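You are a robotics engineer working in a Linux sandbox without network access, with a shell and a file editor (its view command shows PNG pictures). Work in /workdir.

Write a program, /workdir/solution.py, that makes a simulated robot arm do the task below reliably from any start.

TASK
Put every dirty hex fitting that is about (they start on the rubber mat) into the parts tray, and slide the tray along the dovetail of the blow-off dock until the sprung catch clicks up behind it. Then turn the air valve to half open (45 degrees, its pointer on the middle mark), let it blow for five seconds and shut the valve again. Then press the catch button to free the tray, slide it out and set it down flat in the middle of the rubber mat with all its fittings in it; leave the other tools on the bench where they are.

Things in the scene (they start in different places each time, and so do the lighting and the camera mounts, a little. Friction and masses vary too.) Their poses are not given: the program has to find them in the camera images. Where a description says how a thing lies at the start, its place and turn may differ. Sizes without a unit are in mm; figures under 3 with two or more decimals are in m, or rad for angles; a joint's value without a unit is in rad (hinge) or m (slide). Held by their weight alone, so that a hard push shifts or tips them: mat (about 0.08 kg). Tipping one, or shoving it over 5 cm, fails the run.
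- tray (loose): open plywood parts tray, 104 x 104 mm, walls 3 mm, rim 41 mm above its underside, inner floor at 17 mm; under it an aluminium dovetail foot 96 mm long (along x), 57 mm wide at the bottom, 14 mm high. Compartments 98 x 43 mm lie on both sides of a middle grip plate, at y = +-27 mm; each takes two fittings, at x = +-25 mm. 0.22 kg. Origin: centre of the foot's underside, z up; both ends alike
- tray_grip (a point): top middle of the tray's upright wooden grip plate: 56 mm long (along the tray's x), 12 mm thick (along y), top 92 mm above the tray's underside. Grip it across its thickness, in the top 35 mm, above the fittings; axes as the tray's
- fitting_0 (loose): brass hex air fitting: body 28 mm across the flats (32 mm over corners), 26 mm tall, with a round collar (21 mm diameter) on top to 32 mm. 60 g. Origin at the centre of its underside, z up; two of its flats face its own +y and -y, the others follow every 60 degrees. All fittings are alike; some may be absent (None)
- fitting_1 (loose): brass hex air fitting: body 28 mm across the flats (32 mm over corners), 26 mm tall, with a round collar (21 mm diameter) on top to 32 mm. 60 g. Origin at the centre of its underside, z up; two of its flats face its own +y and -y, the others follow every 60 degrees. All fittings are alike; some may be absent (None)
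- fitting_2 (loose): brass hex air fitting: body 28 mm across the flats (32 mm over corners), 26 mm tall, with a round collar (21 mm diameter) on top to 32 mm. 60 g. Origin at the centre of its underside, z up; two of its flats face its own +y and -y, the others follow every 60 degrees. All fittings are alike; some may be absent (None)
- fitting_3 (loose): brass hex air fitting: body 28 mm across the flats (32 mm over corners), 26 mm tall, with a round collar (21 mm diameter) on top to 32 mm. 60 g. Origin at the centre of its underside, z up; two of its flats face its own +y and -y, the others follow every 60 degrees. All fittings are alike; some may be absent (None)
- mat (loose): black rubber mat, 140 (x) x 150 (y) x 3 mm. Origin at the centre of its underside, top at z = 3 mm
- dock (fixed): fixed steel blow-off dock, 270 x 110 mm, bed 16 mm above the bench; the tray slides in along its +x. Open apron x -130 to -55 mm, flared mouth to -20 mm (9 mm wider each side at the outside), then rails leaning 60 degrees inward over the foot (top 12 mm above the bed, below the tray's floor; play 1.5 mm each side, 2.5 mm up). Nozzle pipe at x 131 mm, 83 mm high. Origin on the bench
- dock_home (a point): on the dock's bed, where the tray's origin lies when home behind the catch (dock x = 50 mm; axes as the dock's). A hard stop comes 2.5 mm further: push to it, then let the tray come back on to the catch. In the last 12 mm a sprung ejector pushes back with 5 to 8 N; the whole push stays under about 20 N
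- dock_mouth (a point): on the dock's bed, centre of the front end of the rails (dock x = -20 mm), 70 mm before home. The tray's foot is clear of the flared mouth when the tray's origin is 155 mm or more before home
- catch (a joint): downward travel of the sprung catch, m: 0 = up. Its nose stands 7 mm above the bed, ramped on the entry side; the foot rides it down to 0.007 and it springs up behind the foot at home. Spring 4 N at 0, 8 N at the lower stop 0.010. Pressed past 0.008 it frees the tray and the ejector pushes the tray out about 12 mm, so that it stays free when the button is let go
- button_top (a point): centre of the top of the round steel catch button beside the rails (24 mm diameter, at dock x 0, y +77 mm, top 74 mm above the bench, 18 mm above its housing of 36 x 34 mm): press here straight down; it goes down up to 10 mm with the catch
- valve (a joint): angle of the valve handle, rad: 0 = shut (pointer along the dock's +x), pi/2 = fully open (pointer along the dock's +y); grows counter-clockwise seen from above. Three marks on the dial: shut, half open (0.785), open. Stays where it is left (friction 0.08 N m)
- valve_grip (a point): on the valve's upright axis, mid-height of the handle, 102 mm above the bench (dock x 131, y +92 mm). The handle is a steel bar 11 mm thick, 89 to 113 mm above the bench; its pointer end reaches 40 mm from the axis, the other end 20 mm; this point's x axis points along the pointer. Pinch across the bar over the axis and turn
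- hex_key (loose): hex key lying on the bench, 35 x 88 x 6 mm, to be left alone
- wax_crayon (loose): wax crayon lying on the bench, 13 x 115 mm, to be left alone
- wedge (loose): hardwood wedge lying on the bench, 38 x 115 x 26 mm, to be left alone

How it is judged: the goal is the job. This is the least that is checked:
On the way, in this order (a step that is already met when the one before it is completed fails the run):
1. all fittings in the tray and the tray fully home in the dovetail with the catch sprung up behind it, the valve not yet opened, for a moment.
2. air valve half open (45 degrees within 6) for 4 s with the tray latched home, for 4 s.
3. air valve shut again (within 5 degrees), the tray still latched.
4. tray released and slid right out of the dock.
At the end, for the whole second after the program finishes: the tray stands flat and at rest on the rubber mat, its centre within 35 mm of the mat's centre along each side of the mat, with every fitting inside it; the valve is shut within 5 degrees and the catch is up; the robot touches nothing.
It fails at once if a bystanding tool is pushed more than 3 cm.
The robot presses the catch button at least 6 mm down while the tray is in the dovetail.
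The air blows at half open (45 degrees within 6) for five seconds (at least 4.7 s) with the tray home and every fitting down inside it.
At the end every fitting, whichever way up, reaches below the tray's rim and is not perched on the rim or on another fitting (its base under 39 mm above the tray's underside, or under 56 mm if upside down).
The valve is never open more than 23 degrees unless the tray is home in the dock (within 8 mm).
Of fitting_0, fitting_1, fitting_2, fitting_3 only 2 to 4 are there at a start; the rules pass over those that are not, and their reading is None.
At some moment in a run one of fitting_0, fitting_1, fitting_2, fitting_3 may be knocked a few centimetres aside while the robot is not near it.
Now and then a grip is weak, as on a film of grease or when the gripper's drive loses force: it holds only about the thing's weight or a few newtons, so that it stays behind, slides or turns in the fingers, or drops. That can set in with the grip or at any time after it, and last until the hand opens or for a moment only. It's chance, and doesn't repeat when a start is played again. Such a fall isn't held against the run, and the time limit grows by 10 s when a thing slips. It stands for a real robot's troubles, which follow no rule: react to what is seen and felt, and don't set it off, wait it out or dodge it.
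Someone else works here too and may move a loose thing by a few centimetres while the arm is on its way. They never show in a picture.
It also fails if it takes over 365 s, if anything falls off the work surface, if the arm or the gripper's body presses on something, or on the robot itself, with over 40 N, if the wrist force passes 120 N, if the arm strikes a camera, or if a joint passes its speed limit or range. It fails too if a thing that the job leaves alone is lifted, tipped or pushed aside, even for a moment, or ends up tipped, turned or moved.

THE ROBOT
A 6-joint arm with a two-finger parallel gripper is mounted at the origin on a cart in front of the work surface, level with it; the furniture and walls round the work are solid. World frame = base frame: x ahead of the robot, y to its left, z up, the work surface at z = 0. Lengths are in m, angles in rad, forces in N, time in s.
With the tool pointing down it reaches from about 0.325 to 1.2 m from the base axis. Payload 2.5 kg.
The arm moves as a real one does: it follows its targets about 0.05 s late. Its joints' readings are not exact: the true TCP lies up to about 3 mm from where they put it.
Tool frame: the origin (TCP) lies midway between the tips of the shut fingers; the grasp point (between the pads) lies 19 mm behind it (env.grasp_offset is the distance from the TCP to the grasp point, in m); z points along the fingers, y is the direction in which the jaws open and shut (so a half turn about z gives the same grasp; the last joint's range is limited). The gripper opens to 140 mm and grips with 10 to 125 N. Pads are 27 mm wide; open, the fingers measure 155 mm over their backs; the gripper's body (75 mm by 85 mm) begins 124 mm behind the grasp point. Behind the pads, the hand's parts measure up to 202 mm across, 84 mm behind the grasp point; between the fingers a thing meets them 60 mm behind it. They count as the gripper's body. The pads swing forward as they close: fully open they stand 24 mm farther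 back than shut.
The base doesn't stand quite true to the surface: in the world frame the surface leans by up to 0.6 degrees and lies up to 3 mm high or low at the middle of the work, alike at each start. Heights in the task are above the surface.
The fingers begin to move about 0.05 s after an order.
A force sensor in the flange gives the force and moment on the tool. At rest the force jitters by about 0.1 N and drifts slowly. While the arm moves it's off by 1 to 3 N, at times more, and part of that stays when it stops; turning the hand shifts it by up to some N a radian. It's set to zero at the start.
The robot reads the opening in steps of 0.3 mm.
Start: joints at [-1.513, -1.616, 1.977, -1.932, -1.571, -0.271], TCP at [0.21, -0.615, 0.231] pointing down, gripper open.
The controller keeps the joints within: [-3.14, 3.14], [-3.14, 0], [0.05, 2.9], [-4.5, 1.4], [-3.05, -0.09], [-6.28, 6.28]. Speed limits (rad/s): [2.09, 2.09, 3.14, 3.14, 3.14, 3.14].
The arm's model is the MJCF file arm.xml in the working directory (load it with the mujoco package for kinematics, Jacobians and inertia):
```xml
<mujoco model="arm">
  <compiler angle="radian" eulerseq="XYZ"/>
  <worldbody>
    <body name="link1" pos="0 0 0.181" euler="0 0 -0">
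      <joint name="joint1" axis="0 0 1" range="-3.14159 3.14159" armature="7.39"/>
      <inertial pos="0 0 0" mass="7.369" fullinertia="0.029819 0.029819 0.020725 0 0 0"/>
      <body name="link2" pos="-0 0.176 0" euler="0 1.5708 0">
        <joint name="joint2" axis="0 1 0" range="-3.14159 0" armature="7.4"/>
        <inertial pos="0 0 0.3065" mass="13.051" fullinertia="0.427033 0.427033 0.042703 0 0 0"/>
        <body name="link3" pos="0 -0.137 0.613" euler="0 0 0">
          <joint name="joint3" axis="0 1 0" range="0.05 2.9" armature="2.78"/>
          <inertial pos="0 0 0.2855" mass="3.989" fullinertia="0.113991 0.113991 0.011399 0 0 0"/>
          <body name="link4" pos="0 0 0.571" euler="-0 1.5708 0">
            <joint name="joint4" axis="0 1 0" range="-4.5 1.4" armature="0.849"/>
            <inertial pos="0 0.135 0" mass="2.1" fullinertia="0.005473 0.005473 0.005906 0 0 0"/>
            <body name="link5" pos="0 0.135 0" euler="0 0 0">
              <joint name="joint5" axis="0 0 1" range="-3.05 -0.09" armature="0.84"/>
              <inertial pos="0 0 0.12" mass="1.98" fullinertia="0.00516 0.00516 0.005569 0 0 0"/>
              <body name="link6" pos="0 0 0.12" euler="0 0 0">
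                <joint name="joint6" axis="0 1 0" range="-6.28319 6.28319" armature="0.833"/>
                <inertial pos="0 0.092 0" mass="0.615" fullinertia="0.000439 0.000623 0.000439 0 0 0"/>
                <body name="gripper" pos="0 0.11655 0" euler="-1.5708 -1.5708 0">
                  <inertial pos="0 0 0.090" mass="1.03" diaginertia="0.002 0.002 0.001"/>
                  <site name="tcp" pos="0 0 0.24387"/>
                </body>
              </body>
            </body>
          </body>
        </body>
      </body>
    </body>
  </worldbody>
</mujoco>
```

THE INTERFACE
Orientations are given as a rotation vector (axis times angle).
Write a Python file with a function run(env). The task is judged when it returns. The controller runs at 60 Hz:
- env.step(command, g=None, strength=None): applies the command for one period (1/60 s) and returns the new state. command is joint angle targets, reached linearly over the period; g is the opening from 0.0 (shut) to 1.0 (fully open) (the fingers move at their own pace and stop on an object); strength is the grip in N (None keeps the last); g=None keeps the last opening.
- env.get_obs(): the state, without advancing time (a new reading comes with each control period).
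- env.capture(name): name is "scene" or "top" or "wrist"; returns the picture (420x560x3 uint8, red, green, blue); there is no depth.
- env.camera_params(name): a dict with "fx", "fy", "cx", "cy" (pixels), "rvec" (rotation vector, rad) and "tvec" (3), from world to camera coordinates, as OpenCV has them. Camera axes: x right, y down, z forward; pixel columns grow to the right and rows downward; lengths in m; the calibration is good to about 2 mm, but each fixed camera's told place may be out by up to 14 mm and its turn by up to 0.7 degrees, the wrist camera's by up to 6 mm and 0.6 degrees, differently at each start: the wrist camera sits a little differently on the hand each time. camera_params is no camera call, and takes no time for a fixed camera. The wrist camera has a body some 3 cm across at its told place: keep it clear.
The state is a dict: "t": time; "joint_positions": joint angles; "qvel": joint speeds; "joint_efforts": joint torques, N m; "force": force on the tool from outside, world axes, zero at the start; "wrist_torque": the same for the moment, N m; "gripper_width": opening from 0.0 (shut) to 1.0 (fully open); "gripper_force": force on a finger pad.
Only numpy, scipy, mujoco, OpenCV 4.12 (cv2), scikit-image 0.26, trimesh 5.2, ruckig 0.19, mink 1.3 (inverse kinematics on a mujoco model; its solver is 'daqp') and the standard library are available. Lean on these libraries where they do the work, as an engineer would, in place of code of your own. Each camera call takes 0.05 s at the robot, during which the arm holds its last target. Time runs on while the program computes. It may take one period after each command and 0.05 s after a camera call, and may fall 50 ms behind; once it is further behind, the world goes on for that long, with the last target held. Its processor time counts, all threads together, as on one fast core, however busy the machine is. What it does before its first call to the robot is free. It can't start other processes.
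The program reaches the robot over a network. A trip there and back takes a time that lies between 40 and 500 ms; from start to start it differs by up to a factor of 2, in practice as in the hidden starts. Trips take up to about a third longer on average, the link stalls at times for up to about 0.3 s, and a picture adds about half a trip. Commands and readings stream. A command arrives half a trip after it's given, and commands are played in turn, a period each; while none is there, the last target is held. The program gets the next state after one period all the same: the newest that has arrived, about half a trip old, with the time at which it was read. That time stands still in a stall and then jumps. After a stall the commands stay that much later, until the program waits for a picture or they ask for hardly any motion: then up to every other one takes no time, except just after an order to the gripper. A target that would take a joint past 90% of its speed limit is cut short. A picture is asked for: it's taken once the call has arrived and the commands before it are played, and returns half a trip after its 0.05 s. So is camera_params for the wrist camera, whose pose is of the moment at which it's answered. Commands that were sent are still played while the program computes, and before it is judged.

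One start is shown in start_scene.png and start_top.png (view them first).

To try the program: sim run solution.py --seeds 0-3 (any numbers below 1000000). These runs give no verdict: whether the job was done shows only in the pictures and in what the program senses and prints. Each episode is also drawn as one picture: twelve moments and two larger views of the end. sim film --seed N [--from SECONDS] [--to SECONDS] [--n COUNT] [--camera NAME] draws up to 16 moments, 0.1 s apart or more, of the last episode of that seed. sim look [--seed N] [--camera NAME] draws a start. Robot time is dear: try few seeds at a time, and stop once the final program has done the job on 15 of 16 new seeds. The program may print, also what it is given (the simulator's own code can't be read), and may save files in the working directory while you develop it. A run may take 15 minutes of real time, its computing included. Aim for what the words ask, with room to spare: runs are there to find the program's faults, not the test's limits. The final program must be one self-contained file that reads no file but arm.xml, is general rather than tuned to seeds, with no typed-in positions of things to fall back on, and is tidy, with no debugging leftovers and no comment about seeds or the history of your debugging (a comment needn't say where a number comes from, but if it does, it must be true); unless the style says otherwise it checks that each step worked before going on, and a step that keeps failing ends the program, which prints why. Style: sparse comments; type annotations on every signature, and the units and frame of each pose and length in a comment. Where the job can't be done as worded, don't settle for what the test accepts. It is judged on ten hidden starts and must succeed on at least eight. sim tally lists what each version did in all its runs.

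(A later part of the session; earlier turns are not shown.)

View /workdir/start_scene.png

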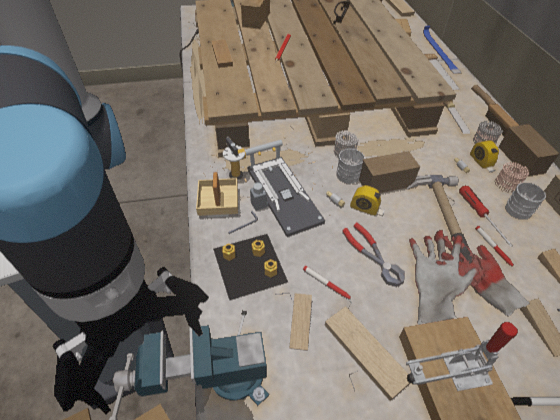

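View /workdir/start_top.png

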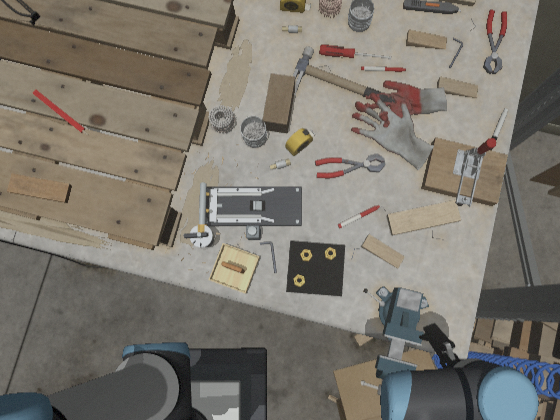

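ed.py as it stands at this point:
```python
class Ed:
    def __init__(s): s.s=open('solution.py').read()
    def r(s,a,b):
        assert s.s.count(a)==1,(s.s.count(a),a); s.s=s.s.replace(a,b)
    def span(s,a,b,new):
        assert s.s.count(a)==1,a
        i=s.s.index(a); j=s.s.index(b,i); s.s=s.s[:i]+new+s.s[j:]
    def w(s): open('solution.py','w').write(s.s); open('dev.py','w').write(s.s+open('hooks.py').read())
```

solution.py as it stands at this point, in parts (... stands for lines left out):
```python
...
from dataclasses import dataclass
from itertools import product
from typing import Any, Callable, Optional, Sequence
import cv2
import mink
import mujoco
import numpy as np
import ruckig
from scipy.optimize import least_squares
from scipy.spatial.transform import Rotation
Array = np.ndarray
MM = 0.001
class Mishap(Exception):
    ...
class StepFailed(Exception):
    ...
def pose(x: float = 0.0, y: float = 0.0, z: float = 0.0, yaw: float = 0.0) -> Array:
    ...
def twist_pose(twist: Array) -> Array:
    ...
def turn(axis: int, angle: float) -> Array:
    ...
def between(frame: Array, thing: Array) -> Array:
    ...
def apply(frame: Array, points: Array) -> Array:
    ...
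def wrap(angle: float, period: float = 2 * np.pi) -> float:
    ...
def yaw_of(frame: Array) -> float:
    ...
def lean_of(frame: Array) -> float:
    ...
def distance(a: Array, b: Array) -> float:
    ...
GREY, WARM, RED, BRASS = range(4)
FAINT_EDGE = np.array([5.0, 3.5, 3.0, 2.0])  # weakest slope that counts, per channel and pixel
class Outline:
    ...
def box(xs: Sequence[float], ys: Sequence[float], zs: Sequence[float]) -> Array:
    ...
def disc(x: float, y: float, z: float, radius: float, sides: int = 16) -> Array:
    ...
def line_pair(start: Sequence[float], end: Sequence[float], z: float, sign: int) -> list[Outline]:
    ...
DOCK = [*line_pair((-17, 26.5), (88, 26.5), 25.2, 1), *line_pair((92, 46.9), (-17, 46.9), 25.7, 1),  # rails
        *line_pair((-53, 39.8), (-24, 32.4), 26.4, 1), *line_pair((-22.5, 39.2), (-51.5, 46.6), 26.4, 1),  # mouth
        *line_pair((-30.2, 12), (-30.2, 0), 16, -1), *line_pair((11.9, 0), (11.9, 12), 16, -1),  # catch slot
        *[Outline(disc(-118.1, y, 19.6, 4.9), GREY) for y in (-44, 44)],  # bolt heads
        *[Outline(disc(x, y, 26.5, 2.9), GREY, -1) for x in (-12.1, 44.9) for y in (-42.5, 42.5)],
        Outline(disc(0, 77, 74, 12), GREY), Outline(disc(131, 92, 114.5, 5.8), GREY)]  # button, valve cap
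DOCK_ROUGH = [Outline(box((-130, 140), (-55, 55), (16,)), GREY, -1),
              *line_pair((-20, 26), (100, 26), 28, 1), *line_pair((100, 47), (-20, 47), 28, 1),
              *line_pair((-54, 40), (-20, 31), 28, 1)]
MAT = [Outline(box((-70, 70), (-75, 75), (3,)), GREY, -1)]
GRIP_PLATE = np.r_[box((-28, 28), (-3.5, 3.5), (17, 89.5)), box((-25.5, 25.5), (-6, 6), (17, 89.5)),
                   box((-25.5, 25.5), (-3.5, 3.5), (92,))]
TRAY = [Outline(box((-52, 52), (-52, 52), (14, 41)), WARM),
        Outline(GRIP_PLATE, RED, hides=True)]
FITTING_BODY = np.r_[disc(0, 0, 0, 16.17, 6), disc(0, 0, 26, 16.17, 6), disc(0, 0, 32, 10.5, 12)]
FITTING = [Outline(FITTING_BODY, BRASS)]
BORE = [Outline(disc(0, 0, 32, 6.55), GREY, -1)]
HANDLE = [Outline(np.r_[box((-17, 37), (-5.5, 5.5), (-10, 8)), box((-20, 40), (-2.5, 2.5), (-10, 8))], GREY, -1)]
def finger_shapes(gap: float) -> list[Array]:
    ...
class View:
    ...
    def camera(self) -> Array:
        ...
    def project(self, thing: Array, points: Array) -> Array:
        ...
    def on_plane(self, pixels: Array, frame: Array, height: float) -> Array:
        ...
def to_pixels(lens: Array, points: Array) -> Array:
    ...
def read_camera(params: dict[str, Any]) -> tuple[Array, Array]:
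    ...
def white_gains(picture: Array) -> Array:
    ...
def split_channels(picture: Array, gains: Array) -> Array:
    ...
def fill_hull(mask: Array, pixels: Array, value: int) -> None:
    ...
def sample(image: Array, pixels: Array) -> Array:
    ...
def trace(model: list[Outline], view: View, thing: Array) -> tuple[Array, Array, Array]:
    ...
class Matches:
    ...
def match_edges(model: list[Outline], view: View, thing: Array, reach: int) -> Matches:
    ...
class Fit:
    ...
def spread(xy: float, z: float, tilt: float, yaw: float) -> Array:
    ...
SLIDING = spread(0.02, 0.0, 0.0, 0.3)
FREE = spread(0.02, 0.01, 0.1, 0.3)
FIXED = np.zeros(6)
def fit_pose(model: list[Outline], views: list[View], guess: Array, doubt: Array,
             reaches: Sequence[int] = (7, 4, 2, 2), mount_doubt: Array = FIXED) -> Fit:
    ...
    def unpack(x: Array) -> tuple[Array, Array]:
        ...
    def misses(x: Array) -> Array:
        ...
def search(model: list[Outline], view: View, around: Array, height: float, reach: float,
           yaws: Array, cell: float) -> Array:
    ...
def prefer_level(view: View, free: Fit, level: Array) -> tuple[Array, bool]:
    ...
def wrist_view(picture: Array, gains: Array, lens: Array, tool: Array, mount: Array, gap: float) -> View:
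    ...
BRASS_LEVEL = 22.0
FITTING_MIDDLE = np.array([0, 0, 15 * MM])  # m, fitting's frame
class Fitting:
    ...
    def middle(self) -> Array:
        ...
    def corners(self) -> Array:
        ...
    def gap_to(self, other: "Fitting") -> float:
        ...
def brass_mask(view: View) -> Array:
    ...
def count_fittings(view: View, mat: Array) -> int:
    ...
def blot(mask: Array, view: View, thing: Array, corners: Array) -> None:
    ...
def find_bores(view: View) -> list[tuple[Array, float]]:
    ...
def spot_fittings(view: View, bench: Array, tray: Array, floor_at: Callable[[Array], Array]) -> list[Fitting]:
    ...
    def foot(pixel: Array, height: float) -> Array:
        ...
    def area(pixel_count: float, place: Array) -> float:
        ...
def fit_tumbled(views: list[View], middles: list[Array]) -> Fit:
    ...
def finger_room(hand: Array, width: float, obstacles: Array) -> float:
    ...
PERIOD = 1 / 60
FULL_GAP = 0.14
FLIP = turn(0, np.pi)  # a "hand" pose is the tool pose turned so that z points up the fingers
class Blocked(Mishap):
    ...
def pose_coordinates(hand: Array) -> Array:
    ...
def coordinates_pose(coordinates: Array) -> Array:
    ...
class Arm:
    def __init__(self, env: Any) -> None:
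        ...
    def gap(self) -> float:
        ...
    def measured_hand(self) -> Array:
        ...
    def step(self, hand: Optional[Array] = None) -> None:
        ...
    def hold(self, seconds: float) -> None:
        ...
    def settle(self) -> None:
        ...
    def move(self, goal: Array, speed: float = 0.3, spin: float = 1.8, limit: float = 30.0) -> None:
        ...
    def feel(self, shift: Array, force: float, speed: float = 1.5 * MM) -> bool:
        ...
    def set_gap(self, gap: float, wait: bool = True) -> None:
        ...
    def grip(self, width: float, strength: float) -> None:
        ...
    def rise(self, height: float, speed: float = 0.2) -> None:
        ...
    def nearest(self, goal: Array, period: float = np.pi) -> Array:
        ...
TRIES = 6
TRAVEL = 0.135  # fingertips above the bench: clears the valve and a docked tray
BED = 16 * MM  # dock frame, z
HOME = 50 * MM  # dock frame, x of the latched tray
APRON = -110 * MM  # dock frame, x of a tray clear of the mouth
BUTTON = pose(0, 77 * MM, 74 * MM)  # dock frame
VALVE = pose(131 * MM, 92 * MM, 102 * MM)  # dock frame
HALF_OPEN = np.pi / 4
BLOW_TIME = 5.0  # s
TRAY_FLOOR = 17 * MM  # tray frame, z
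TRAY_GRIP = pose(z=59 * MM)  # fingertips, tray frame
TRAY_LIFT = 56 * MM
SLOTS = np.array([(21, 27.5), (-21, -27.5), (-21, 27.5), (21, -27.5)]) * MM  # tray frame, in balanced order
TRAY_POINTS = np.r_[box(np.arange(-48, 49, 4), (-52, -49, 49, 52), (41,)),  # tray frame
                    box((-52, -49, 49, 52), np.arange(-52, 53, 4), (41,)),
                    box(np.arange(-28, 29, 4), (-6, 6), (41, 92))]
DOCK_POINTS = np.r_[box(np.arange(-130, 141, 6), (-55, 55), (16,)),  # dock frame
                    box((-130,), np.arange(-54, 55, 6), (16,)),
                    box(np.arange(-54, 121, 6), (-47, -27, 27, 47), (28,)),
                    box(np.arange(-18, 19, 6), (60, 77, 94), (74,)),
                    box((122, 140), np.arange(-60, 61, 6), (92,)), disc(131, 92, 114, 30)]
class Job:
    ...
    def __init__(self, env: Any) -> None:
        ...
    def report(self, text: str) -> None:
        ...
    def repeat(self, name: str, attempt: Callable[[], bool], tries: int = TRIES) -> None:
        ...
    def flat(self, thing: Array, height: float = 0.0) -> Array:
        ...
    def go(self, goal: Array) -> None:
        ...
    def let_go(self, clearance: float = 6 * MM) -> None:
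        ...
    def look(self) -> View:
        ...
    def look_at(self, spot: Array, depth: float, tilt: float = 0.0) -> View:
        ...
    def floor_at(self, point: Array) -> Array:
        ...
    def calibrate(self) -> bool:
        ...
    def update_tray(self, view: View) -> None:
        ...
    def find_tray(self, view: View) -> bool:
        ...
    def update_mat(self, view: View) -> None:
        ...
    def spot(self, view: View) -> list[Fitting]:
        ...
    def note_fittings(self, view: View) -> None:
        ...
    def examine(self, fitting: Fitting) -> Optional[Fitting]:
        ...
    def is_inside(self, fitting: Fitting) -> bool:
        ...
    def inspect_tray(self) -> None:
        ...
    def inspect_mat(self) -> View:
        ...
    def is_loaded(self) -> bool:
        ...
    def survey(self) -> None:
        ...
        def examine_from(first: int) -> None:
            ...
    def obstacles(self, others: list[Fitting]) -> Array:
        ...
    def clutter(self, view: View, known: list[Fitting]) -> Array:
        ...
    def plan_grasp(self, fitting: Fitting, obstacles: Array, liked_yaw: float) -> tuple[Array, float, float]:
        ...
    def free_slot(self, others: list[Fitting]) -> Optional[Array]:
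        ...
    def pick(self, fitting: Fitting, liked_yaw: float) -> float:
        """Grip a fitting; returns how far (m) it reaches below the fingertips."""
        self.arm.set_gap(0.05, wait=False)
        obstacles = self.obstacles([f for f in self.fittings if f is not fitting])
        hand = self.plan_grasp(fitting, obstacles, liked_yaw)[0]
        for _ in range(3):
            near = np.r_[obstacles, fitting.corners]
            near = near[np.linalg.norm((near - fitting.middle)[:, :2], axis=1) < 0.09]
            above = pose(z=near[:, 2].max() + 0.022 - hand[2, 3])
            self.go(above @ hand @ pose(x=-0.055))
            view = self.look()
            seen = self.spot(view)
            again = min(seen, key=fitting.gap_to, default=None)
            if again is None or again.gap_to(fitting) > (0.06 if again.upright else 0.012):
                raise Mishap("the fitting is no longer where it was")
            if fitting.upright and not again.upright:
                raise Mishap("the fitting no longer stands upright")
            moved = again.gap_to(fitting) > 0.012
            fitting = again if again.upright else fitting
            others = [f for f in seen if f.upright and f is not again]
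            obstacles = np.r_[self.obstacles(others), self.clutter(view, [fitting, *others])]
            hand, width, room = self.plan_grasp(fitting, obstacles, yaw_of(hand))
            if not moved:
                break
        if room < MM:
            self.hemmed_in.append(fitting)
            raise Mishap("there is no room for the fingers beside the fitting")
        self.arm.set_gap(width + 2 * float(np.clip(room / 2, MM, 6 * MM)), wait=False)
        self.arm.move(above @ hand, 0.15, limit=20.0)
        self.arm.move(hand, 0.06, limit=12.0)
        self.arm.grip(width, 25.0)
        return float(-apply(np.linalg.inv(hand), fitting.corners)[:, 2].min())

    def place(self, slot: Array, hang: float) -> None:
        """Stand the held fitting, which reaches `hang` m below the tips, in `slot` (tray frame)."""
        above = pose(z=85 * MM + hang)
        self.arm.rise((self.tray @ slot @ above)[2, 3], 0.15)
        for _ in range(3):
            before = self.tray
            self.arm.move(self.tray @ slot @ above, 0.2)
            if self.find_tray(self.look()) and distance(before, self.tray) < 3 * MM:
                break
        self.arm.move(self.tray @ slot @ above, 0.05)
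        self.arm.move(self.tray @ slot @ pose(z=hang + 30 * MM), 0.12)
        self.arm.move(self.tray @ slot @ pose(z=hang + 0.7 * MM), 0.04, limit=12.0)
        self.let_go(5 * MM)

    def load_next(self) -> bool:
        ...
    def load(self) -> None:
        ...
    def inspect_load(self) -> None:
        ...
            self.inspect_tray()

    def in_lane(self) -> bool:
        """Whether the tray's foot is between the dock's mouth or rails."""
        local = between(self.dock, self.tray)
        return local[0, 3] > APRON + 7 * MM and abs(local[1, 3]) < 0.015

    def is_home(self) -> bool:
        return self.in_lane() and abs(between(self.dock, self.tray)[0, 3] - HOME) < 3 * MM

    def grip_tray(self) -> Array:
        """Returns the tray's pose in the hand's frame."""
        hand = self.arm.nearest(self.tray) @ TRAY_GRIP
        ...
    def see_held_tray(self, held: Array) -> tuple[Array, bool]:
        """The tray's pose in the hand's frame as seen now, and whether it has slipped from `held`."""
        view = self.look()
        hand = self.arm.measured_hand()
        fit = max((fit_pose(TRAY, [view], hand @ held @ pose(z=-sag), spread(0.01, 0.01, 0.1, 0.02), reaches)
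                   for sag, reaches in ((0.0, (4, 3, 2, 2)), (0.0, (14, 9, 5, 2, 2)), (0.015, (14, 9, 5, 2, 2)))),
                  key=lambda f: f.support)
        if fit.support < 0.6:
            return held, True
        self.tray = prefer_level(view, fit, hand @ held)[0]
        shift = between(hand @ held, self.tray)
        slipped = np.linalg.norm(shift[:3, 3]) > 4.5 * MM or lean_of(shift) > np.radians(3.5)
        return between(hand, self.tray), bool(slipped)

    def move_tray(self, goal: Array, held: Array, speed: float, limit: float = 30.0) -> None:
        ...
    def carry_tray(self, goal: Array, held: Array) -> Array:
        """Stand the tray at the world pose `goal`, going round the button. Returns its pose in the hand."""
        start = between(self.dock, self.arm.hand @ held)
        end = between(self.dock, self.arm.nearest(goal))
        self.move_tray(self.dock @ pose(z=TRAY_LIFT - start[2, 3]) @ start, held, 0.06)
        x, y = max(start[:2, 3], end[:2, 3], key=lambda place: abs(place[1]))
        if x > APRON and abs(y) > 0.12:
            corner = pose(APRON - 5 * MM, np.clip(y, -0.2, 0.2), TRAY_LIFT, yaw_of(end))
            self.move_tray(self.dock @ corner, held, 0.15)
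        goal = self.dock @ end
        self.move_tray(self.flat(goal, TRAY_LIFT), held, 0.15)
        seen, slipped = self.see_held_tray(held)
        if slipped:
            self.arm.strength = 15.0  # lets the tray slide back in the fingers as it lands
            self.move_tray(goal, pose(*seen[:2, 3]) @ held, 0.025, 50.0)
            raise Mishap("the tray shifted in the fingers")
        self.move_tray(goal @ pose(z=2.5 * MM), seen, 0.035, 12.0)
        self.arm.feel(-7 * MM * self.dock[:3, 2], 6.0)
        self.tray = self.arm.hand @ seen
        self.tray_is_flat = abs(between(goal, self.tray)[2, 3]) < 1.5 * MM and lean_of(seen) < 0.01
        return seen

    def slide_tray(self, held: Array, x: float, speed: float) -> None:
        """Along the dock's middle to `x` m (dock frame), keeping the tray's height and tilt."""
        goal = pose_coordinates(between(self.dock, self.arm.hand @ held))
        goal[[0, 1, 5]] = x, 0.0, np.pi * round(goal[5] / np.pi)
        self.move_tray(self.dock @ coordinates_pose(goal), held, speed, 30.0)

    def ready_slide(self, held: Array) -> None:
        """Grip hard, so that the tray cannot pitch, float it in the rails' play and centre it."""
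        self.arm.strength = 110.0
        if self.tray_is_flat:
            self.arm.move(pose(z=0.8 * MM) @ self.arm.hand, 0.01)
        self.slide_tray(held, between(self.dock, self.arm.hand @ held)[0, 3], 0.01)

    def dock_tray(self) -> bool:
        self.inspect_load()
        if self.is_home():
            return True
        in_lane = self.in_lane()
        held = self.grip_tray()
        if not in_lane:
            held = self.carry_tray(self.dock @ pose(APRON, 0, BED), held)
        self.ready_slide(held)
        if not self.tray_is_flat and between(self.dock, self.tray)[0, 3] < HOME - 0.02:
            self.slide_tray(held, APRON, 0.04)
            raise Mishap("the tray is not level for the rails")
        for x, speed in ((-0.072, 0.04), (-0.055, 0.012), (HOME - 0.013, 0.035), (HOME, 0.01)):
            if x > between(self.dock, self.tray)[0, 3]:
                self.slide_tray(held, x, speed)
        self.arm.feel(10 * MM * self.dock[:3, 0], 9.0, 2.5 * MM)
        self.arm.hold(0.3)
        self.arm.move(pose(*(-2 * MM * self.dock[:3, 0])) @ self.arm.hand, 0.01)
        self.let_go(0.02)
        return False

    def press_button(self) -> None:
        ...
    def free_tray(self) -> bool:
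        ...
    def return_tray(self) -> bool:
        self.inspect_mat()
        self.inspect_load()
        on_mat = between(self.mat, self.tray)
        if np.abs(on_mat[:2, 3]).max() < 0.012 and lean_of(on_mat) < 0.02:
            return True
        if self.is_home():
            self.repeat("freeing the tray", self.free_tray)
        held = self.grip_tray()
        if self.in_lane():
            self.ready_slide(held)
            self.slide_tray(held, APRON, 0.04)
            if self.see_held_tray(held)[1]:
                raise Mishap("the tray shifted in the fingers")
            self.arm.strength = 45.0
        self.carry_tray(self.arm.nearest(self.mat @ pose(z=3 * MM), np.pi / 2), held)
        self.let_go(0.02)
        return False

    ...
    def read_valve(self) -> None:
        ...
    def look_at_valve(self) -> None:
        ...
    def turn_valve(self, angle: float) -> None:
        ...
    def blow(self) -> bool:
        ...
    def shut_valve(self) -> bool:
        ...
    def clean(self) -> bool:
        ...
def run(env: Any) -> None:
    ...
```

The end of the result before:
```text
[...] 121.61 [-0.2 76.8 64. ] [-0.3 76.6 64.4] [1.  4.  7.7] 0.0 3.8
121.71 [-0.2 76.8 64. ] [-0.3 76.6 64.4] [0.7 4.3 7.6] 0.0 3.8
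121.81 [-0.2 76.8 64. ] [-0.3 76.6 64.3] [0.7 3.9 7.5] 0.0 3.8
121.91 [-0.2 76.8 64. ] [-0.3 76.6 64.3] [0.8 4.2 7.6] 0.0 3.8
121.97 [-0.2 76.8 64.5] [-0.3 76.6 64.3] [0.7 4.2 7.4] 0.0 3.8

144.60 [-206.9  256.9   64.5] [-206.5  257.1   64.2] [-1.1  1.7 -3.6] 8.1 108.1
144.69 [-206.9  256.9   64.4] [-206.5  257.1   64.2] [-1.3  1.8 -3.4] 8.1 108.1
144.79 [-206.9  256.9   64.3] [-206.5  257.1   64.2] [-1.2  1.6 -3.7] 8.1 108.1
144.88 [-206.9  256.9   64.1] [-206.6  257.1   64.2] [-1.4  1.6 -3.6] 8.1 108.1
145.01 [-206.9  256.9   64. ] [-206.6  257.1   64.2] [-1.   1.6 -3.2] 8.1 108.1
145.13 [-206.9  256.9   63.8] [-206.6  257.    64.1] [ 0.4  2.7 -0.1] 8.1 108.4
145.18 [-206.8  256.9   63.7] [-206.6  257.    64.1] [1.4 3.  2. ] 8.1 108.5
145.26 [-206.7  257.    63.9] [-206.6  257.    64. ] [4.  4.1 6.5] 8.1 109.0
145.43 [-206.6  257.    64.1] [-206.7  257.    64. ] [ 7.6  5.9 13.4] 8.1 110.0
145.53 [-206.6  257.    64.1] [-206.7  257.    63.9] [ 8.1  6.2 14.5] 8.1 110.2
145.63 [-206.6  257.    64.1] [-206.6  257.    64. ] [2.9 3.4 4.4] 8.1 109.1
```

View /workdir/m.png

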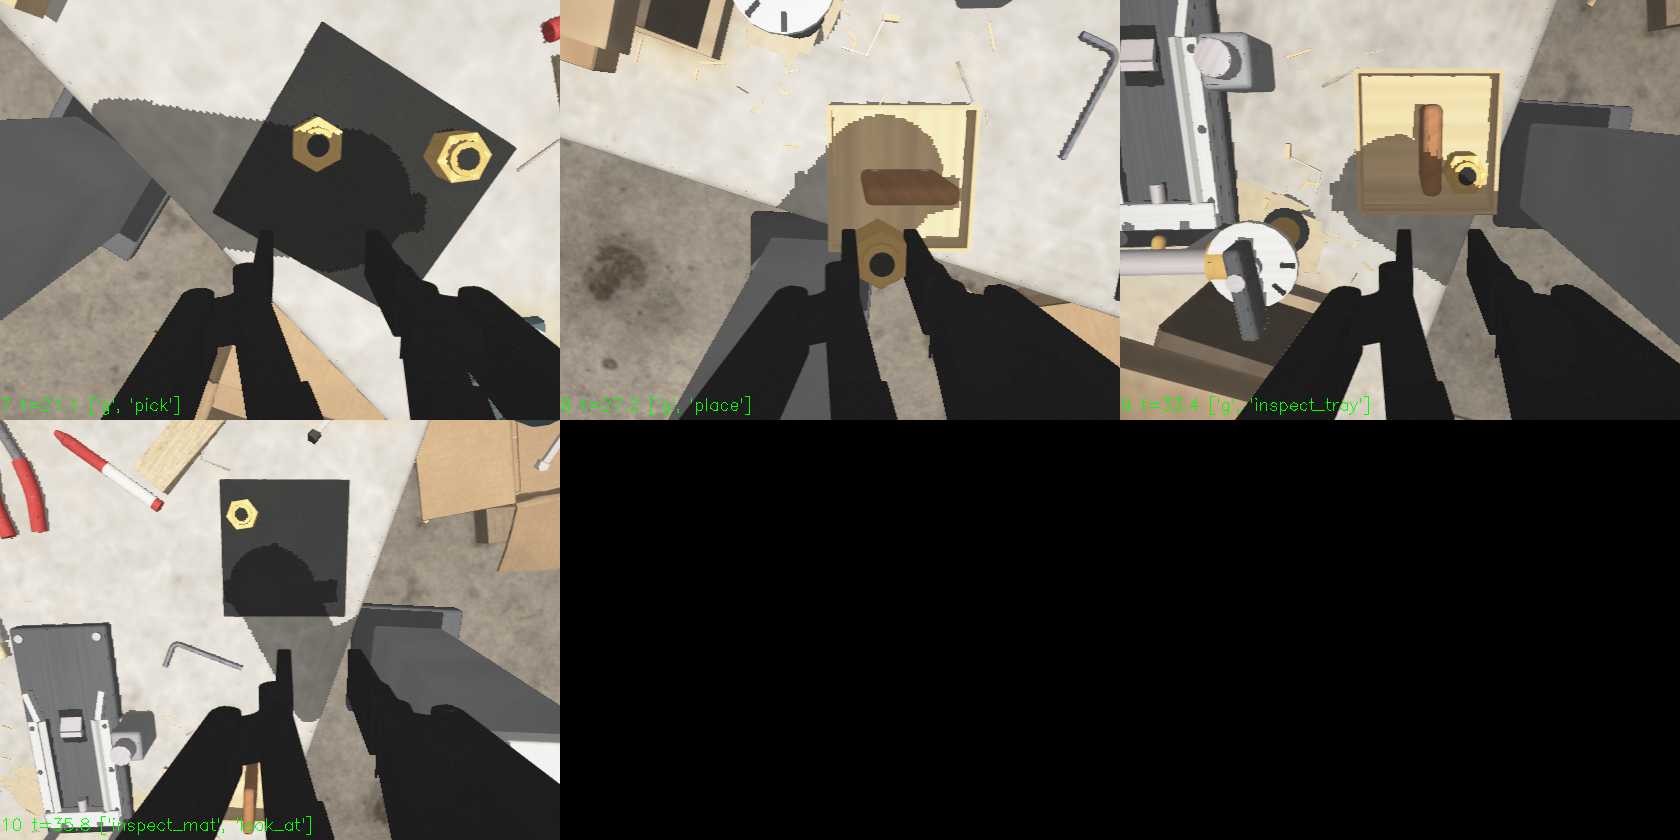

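```bash
cd /workdir; python - <<'E'
from ed import Ed
e=Ed()
e.r("self.arm.grip(width, 25.0)","self.arm.grip(width, 14.0)")
e.r("self.let_go(5 * MM)","self.let_go(5.5 * MM)")
e.r("pose(z=hang + 0.7 * MM), 0.04, limit=12.0)","pose(z=hang + 0.7 * MM), 0.03, limit=8.0)")
e.r("            return held, True\n","            return pose(z=-0.03) @ held, True\n")
e.span("        if slipped:\n            self.arm.strength = 15.0","    def slide_tray",'''        if slipped:
            lowest = apply(seen, np.r_[TRAY_FOOT, TRAY[0].corners])[:, 2].min()
            self.arm.move(goal @ pose(*-seen[:2, 3], 4 * MM - lowest), 0.035, limit=12.0)
            self.arm.feel(-0.04 * self.dock[:3, 2], 5.0, 3 * MM)
            self.tray = goal
            raise Mishap("the tray shifted in the fingers")
        self.move_tray(goal @ pose(z=2.5 * MM), seen, 0.035, 12.0)
        if not self.arm.feel(-8 * MM * self.dock[:3, 2], 6.0):
            raise Mishap("the tray did not touch down")
        self.tray = self.arm.hand @ seen
        self.tray_is_flat = abs(between(goal, self.tray)[2, 3]) < 2 * MM and lean_of(seen) < 0.015
        return seen

''')
e.r("TRAY_POINTS = ","TRAY_FOOT = box((-48, 48), (-28.5, 28.5), (0,))  # tray frame\nTRAY_POINTS = ")
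e.r('''        """Grip hard, so that the tray cannot pitch, float it in the rails' play and centre it."""
        self.arm.strength = 110.0
''','''        """Float the tray in the rails' play and centre it."""
''')
e.r('''            raise Mishap("the tray is not level for the rails")
''','''            raise Mishap("the tray is not level for the rails")
        self.arm.strength = 110.0  # or the ejector pitches the tray in the fingers
''')
e.r("            self.arm.strength = 45.0\n","")
e.span('''        """Whether the tray's foot is between''',"    def is_home",'''        """Whether the tray stands on the dock, lined up with the rails."""
        local = between(self.dock, self.tray)
        return (local[0, 3] > APRON - 0.01 and abs(local[1, 3]) < 0.015 and abs(wrap(yaw_of(local), np.pi)) < 0.25
                and lean_of(local) < 0.15)

''')
e.r('''        if self.in_lane():
            self.ready_slide''','''        if self.in_lane() and between(self.dock, self.tray)[0, 3] > APRON + 3 * MM:
            self.ready_slide''')
e.r('''        in_lane = self.in_lane()
        held = self.grip_tray()
        if not in_lane:''','''        held = self.grip_tray()
        if not self.in_lane():''')
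e.w()
E
cat > brief.sh <<'E'
grep -v -E "read_valve|see_held.*False|: done$|^final|drawn" | cut -c1-230
E
sim run dev.py --seeds 4-7 | sh brief.sh
```

```text
seed 4: ran (169.53 s, 6.49 s of it while the program computed)
  peaks (forces smoothed over 0.04 s; joint_speed as a share of its limit): {'wrist_N': 24.9, 'joint_speed': 0.64}
  printed:
          [12.4] calibrate [ 652.6 -171.8    0.2] yaw 84.03 lean 0.39 lag 0.00
          [15.2] inspect_tray [ 10.  241.1   0. ] yaw 4.89 lean 0.00[]
      17.8 s  0 of 3 fittings are in the tray
          [24.0] grip 27.3 15.7 lag 0.64
          [34.2] inspect_tray [ 10.2 241.1  -0. ] yaw 4.93 lean 0.00[(True, [20.9, 27.6, 17.0])]
      36.8 s  1 of 3 fittings are in the tray
          [42.9] grip 27.3 15.9 lag 0.48
          [53.0] inspect_tray [ 10.1 241.    0. ] yaw 4.84 lean 0.00[(True, [-20.7, -27.5, 17.0]), (True, [20.9, 27.3, 17.0])]
      55.7 s  2 of 3 fittings are in the tray
          [63.1] grip 27.3 15.7 lag 0.43
          [73.3] inspect_tray [ 10.3 241.    0. ] yaw 4.92 lean 0.00[(True, [20.9, 27.7, 17.0]), (True, [-21.2, 27.8, 17.0]), (True, [-20.8, -27.0, 17.0])]
      76.0 s  3 of 3 fittings are in the tray
          [78.8] inspect_tray [ 10.1 241.    0. ] yaw 4.84 lean 0.00[(True, [21.1, 27.7, 17.0]), (True, [-21.1, 27.7, 17.0]), (True, [-20.6, -27.1, 17.0])]
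          [81.9] grip 10.4 44.5 lag 0.50
          [91.4] feel True [-110.1   -0.3   75.8] yaw 179.60 lean 0.00
          [104.2] feel True [54.4 -0.5 76.9] yaw 179.56 lean 0.16
          [108.0] inspect_tray [49.8 -0.3 16. ] yaw -179.97 lean 0.00[(True, [-20.4, -27.0, 17.0]), (True, [20.8, -26.8, 17.0]), (True, [20.7, 26.1, 17.0])]
          [114.0] grip 8.8 41.9 lag 0.53
     116.8 s  blowing at 45.8 degrees
     125.4 s  the valve stands at 0.7 degrees
          [127.3] inspect_tray [49.6 -0.2 16. ] yaw 179.89 lean 0.00[(True, [20.6, 26.8, 17.0]), (True, [20.9, -26.2, 17.0]), (True, [-20.3, -26.5, 17.0])]
          [135.9] feel True [-0.1 76.8 64. ] yaw 0.00 lean 0.03
          [141.2] inspect_tray [-1.2  0.  19.6] yaw -178.69 lean 2.33[(True, [-1.4, -25.5, 17.0]), (True, [-5.1, 27.6, 17.0]), (True, [-30.9, -27.9, 17.0])]
          [146.3] inspect_tray [-1.3  0.  19.8] yaw -178.68 lean 2.28[(True, [-1.4, -25.5, 17.0]), (True, [-5.1, 27.6, 17.0]), (True, [-30.9, -27.8, 17.0])]
          [149.4] grip 10.4 45.8 lag 0.46
          [161.8] feel True [-226.1  237.2   63.8] yaw 0.98 lean 0.01
          [167.0] inspect_tray [-226.2  237.4    3. ] yaw 1.68 lean 0.00[(True, [1.6, 25.2, 17.0]), (True, [5.1, -27.9, 17.0]), (True, [31.2, 27.2, 17.0])]
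    final on mat [ 0.  -0.2  3. ] yaw -89.55 lean 0.00
    d/r_226274460.pkl
seed 5: stopped at 58.24 s: the arm or the gripper's body pressed on something with over 40 N (58.24 s, 3.03 s of it while the program computed)
  peaks (forces smoothed over 0.04 s; joint_speed as a share of its limit): {'wrist_N': 51.9, 'joint_speed': 0.9}; upsets: ['fitting_3 knocked at 55.1 s']
  printed:
          [12.8] calibrate [ 648.5 -159.8    0.2] yaw 87.02 lean 0.31 lag 0.00
          [15.6] inspect_tray [ 28.4 243.1  -0. ] yaw -11.18 lean 0.00[]
      18.3 s  0 of 2 fittings are in the tray
          [24.4] grip 27.3 16.0 lag 0.50
          [34.6] inspect_tray [ 28.6 243.2  -0. ] yaw -11.24 lean 0.00[(True, [20.4, 27.0, 17.0])]
      37.2 s  1 of 2 fittings are in the tray
          [43.1] grip 27.3 16.1 lag 0.52
          [53.3] inspect_tray [ 28.9 243.6   0. ] yaw -11.17 lean 0.00[(True, [20.8, 27.3, 17.0]), (True, [-20.2, -27.0, 17.0])]
      55.9 s  2 of 2 fittings are in the tray
    final on mat [  18.  -236.3   -0. ] yaw -97.93 lean 0.00
    d/r_226082572.pkl
seed 6: ran (163.12 s, 6.82 s of it while the program computed)
  peaks (forces smoothed over 0.04 s; joint_speed as a share of its limit): {'wrist_N': 22.8, 'joint_speed': 0.66}; upsets: ['fitting_0 knocked at 17.1 s']
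  printed:
          [11.8] calibrate [ 640.4 -178.4    0.1] yaw 88.24 lean 0.43 lag 0.00
          [14.1] inspect_tray [ 85.2 188.7   0. ] yaw 21.08 lean 0.00[]
      16.8 s  0 of 3 fittings are in the tray
          [22.6] grip 27.3 15.6 lag 0.42
          [32.4] inspect_tray [ 85.2 188.9  -0. ] yaw 21.07 lean 0.00[(True, [20.9, 27.4, 17.0])]
      34.9 s  1 of 3 fittings are in the tray
          [41.0] grip 27.6 16.3 lag 0.46
          [50.3] inspect_tray [ 85.1 188.8   0. ] yaw 21.09 lean 0.00[(True, [-21.8, -26.4, 17.0]), (True, [20.9, 27.1, 17.0])]
      53.0 s  2 of 3 fittings are in the tray
          [60.3] grip 27.3 15.8 lag 0.43
          [70.5] inspect_tray [ 85.2 188.9  -0. ] yaw 21.08 lean 0.00[(True, [21.0, 27.4, 17.0]), (True, [-21.1, 27.4, 17.0]), (True, [-21.6, -26.0, 17.0])]
      73.1 s  3 of 3 fittings are in the tray
          [75.7] inspect_tray [ 85.2 188.9  -0. ] yaw 21.06 lean 0.00[(True, [21.0, 27.4, 17.0]), (True, [-21.1, 27.4, 17.0]), (True, [-21.6, -26.0, 17.0])]
          [78.6] grip 10.4 44.5 lag 0.36
          [88.2] feel True [-109.9   -0.2   75.9] yaw 179.50 lean 0.02
          [100.7] feel True [54.4 -0.6 77.2] yaw 179.45 lean 0.16
          [104.4] inspect_tray [49.8 -0.2 16. ] yaw 179.86 lean 0.00[(True, [-20.8, -26.4, 17.0]), (True, [20.1, -26.3, 17.0]), (True, [20.5, 25.3, 17.0])]
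          [110.2] grip 8.8 42.5 lag 0.38
     112.9 s  blowing at 45.8 degrees
     121.7 s  the valve stands at 0.8 degrees
          [123.4] inspect_tray [49.7 -0.1 16. ] yaw 179.96 lean 0.00[(True, [20.8, 25.9, 17.0]), (True, [20.2, -25.9, 17.0]), (True, [-20.7, -26.0, 17.0])]
          [131.5] feel True [-0.1 76.8 64.1] yaw 0.00 lean 0.03
          [136.6] inspect_tray [ 5.3 -0.6 19.7] yaw 179.59 lean 1.92[(True, [2.8, -25.7, 17.0]), (True, [0.8, 26.0, 17.0]), (True, [-30.6, -26.8, 17.0])]
          [140.9] inspect_tray [ 5.3 -0.6 19.7] yaw 179.57 lean 1.99[(True, [2.7, -25.7, 17.0]), (True, [0.9, 26.0, 17.0]), (True, [-30.6, -26.8, 17.0])]
          [143.9] grip 10.4 46.0 lag 0.35
          [155.5] feel True [-155.9  165.6   64. ] yaw -1.24 lean 0.02
          [160.4] inspect_tray [-156.1  166.1    3. ] yaw -0.50 lean 0.00[(True, [-2.8, 25.2, 17.0]), (True, [-1.1, -26.4, 17.0]), (True, [30.6, 26.3, 17.0])]
    final on mat [-0.6  0.   3. ] yaw 90.12 lean 0.00
    d/r_226269099.pkl
seed 7: ran (183.42 s, 7.46 s of it while the program computed)
  peaks (forces smoothed over 0.04 s; joint_speed as a share of its limit): {'wrist_N': 25.35, 'joint_speed': 0.64}; upsets: ['fitting_2 knocked at 26.3 s']
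  printed:
          [12.8] calibrate [ 643.1 -156.3    0.2] yaw 86.05 lean 0.42 lag 0.00
          [15.5] inspect_tray [-21.7 229.3   0. ] yaw -7.96 lean 0.00[]
      18.0 s  0 of 3 fittings are in the tray
          [24.2] grip 27.3 15.5 lag 0.43
          [34.3] inspect_tray [-21.8 229.5   0. ] yaw -7.98 lean 0.00[(True, [21.2, 27.5, 17.0])]
      36.9 s  1 of 3 fittings are in the tray
          [43.0] grip 27.3 15.9 lag 0.66
          [53.3] inspect_tray [-21.5 229.3   0. ] yaw -7.96 lean 0.00[(True, [-21.1, -27.3, 17.0]), (True, [20.7, 27.3, 17.0])]
      56.0 s  2 of 3 fittings are in the tray
          [61.7] grip 27.3 15.9 lag 0.54
          [73.9] inspect_tray [-21.7 229.5   0. ] yaw -7.94 lean 0.00[(True, [21.2, 27.5, 17.0]), (True, [-20.8, 27.7, 17.0]), (True, [-20.5, -27.0, 17.0])]
      76.5 s  3 of 3 fittings are in the tray
          [79.1] inspect_tray [-21.7 229.4   0. ] yaw -7.94 lean 0.00[(True, [21.1, 27.6, 17.0]), (True, [-20.9, 27.8, 17.0]), (True, [-20.6, -27.0, 17.0])]
          [82.1] grip 10.4 44.5 lag 0.48
          [91.4] feel True [-110.    -0.2   75.7] yaw 179.54 lean 0.01
          [104.2] feel True [54.4 -0.6 76.9] yaw 179.49 lean 0.16
          [107.8] inspect_tray [49.8 -0.4 16. ] yaw 179.91 lean 0.00[(True, [-20.6, -26.6, 17.0]), (True, [20.3, -26.6, 17.0]), (True, [20.1, 26.3, 17.0])]
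          [114.0] grip 8.8 42.1 lag 0.55
     116.7 s  blowing at 45.6 degrees
     125.4 s  the valve stands at 0.6 degrees
          [127.2] inspect_tray [49.7 -0.3 16. ] yaw 179.77 lean 0.00[(True, [20.3, 26.8, 17.0]), (True, [20.6, -26.1, 17.0]), (True, [-20.3, -26.3, 17.0])]
          [136.0] feel True [-0.2 76.8 63.8] yaw 0.00 lean 0.03
          [141.2] inspect_tray [ 4.3 -0.4 19.7] yaw -179.41 lean 2.00[(True, [1.6, -25.8, 17.0]), (True, [-1.1, 27.1, 17.0]), (True, [-29.2, -27.3, 17.0])]
          [146.5] inspect_tray [ 4.6 -0.4 19.7] yaw -179.48 lean 1.88[(True, [1.7, -25.7, 17.0]), (True, [-0.9, 27.1, 17.0]), (True, [-29.1, -27.4, 17.0])]
          [149.6] grip 10.4 45.9 lag 0.47
     151.8 s  setting the tray on the mat: the load slipped out of the fingers
          [159.8] inspect_tray [ 4.8 -0.5 19.4] yaw 0.58 lean 1.77[(True, [-2.3, 25.4, 17.0]), (True, [-0.5, -26.3, 17.0]), (True, [28.4, 27.0, 17.0])]
          [162.9] grip 10.4 46.0 lag 0.56
          [175.5] feel True [-261.3  230.3   64. ] yaw 7.70 lean 0.01
          [180.7] inspect_tray [-261.8  230.6    3. ] yaw 8.50 lean 0.00[(True, [-2.4, 24.7, 17.0]), (True, [-0.6, -26.6, 17.0]), (True, [28.3, 26.5, 17.0])]
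    final on mat [-0.1  0.1  3. ] yaw 90.27 lean 0.00
    d/r_226356815.pkl
4 run
```

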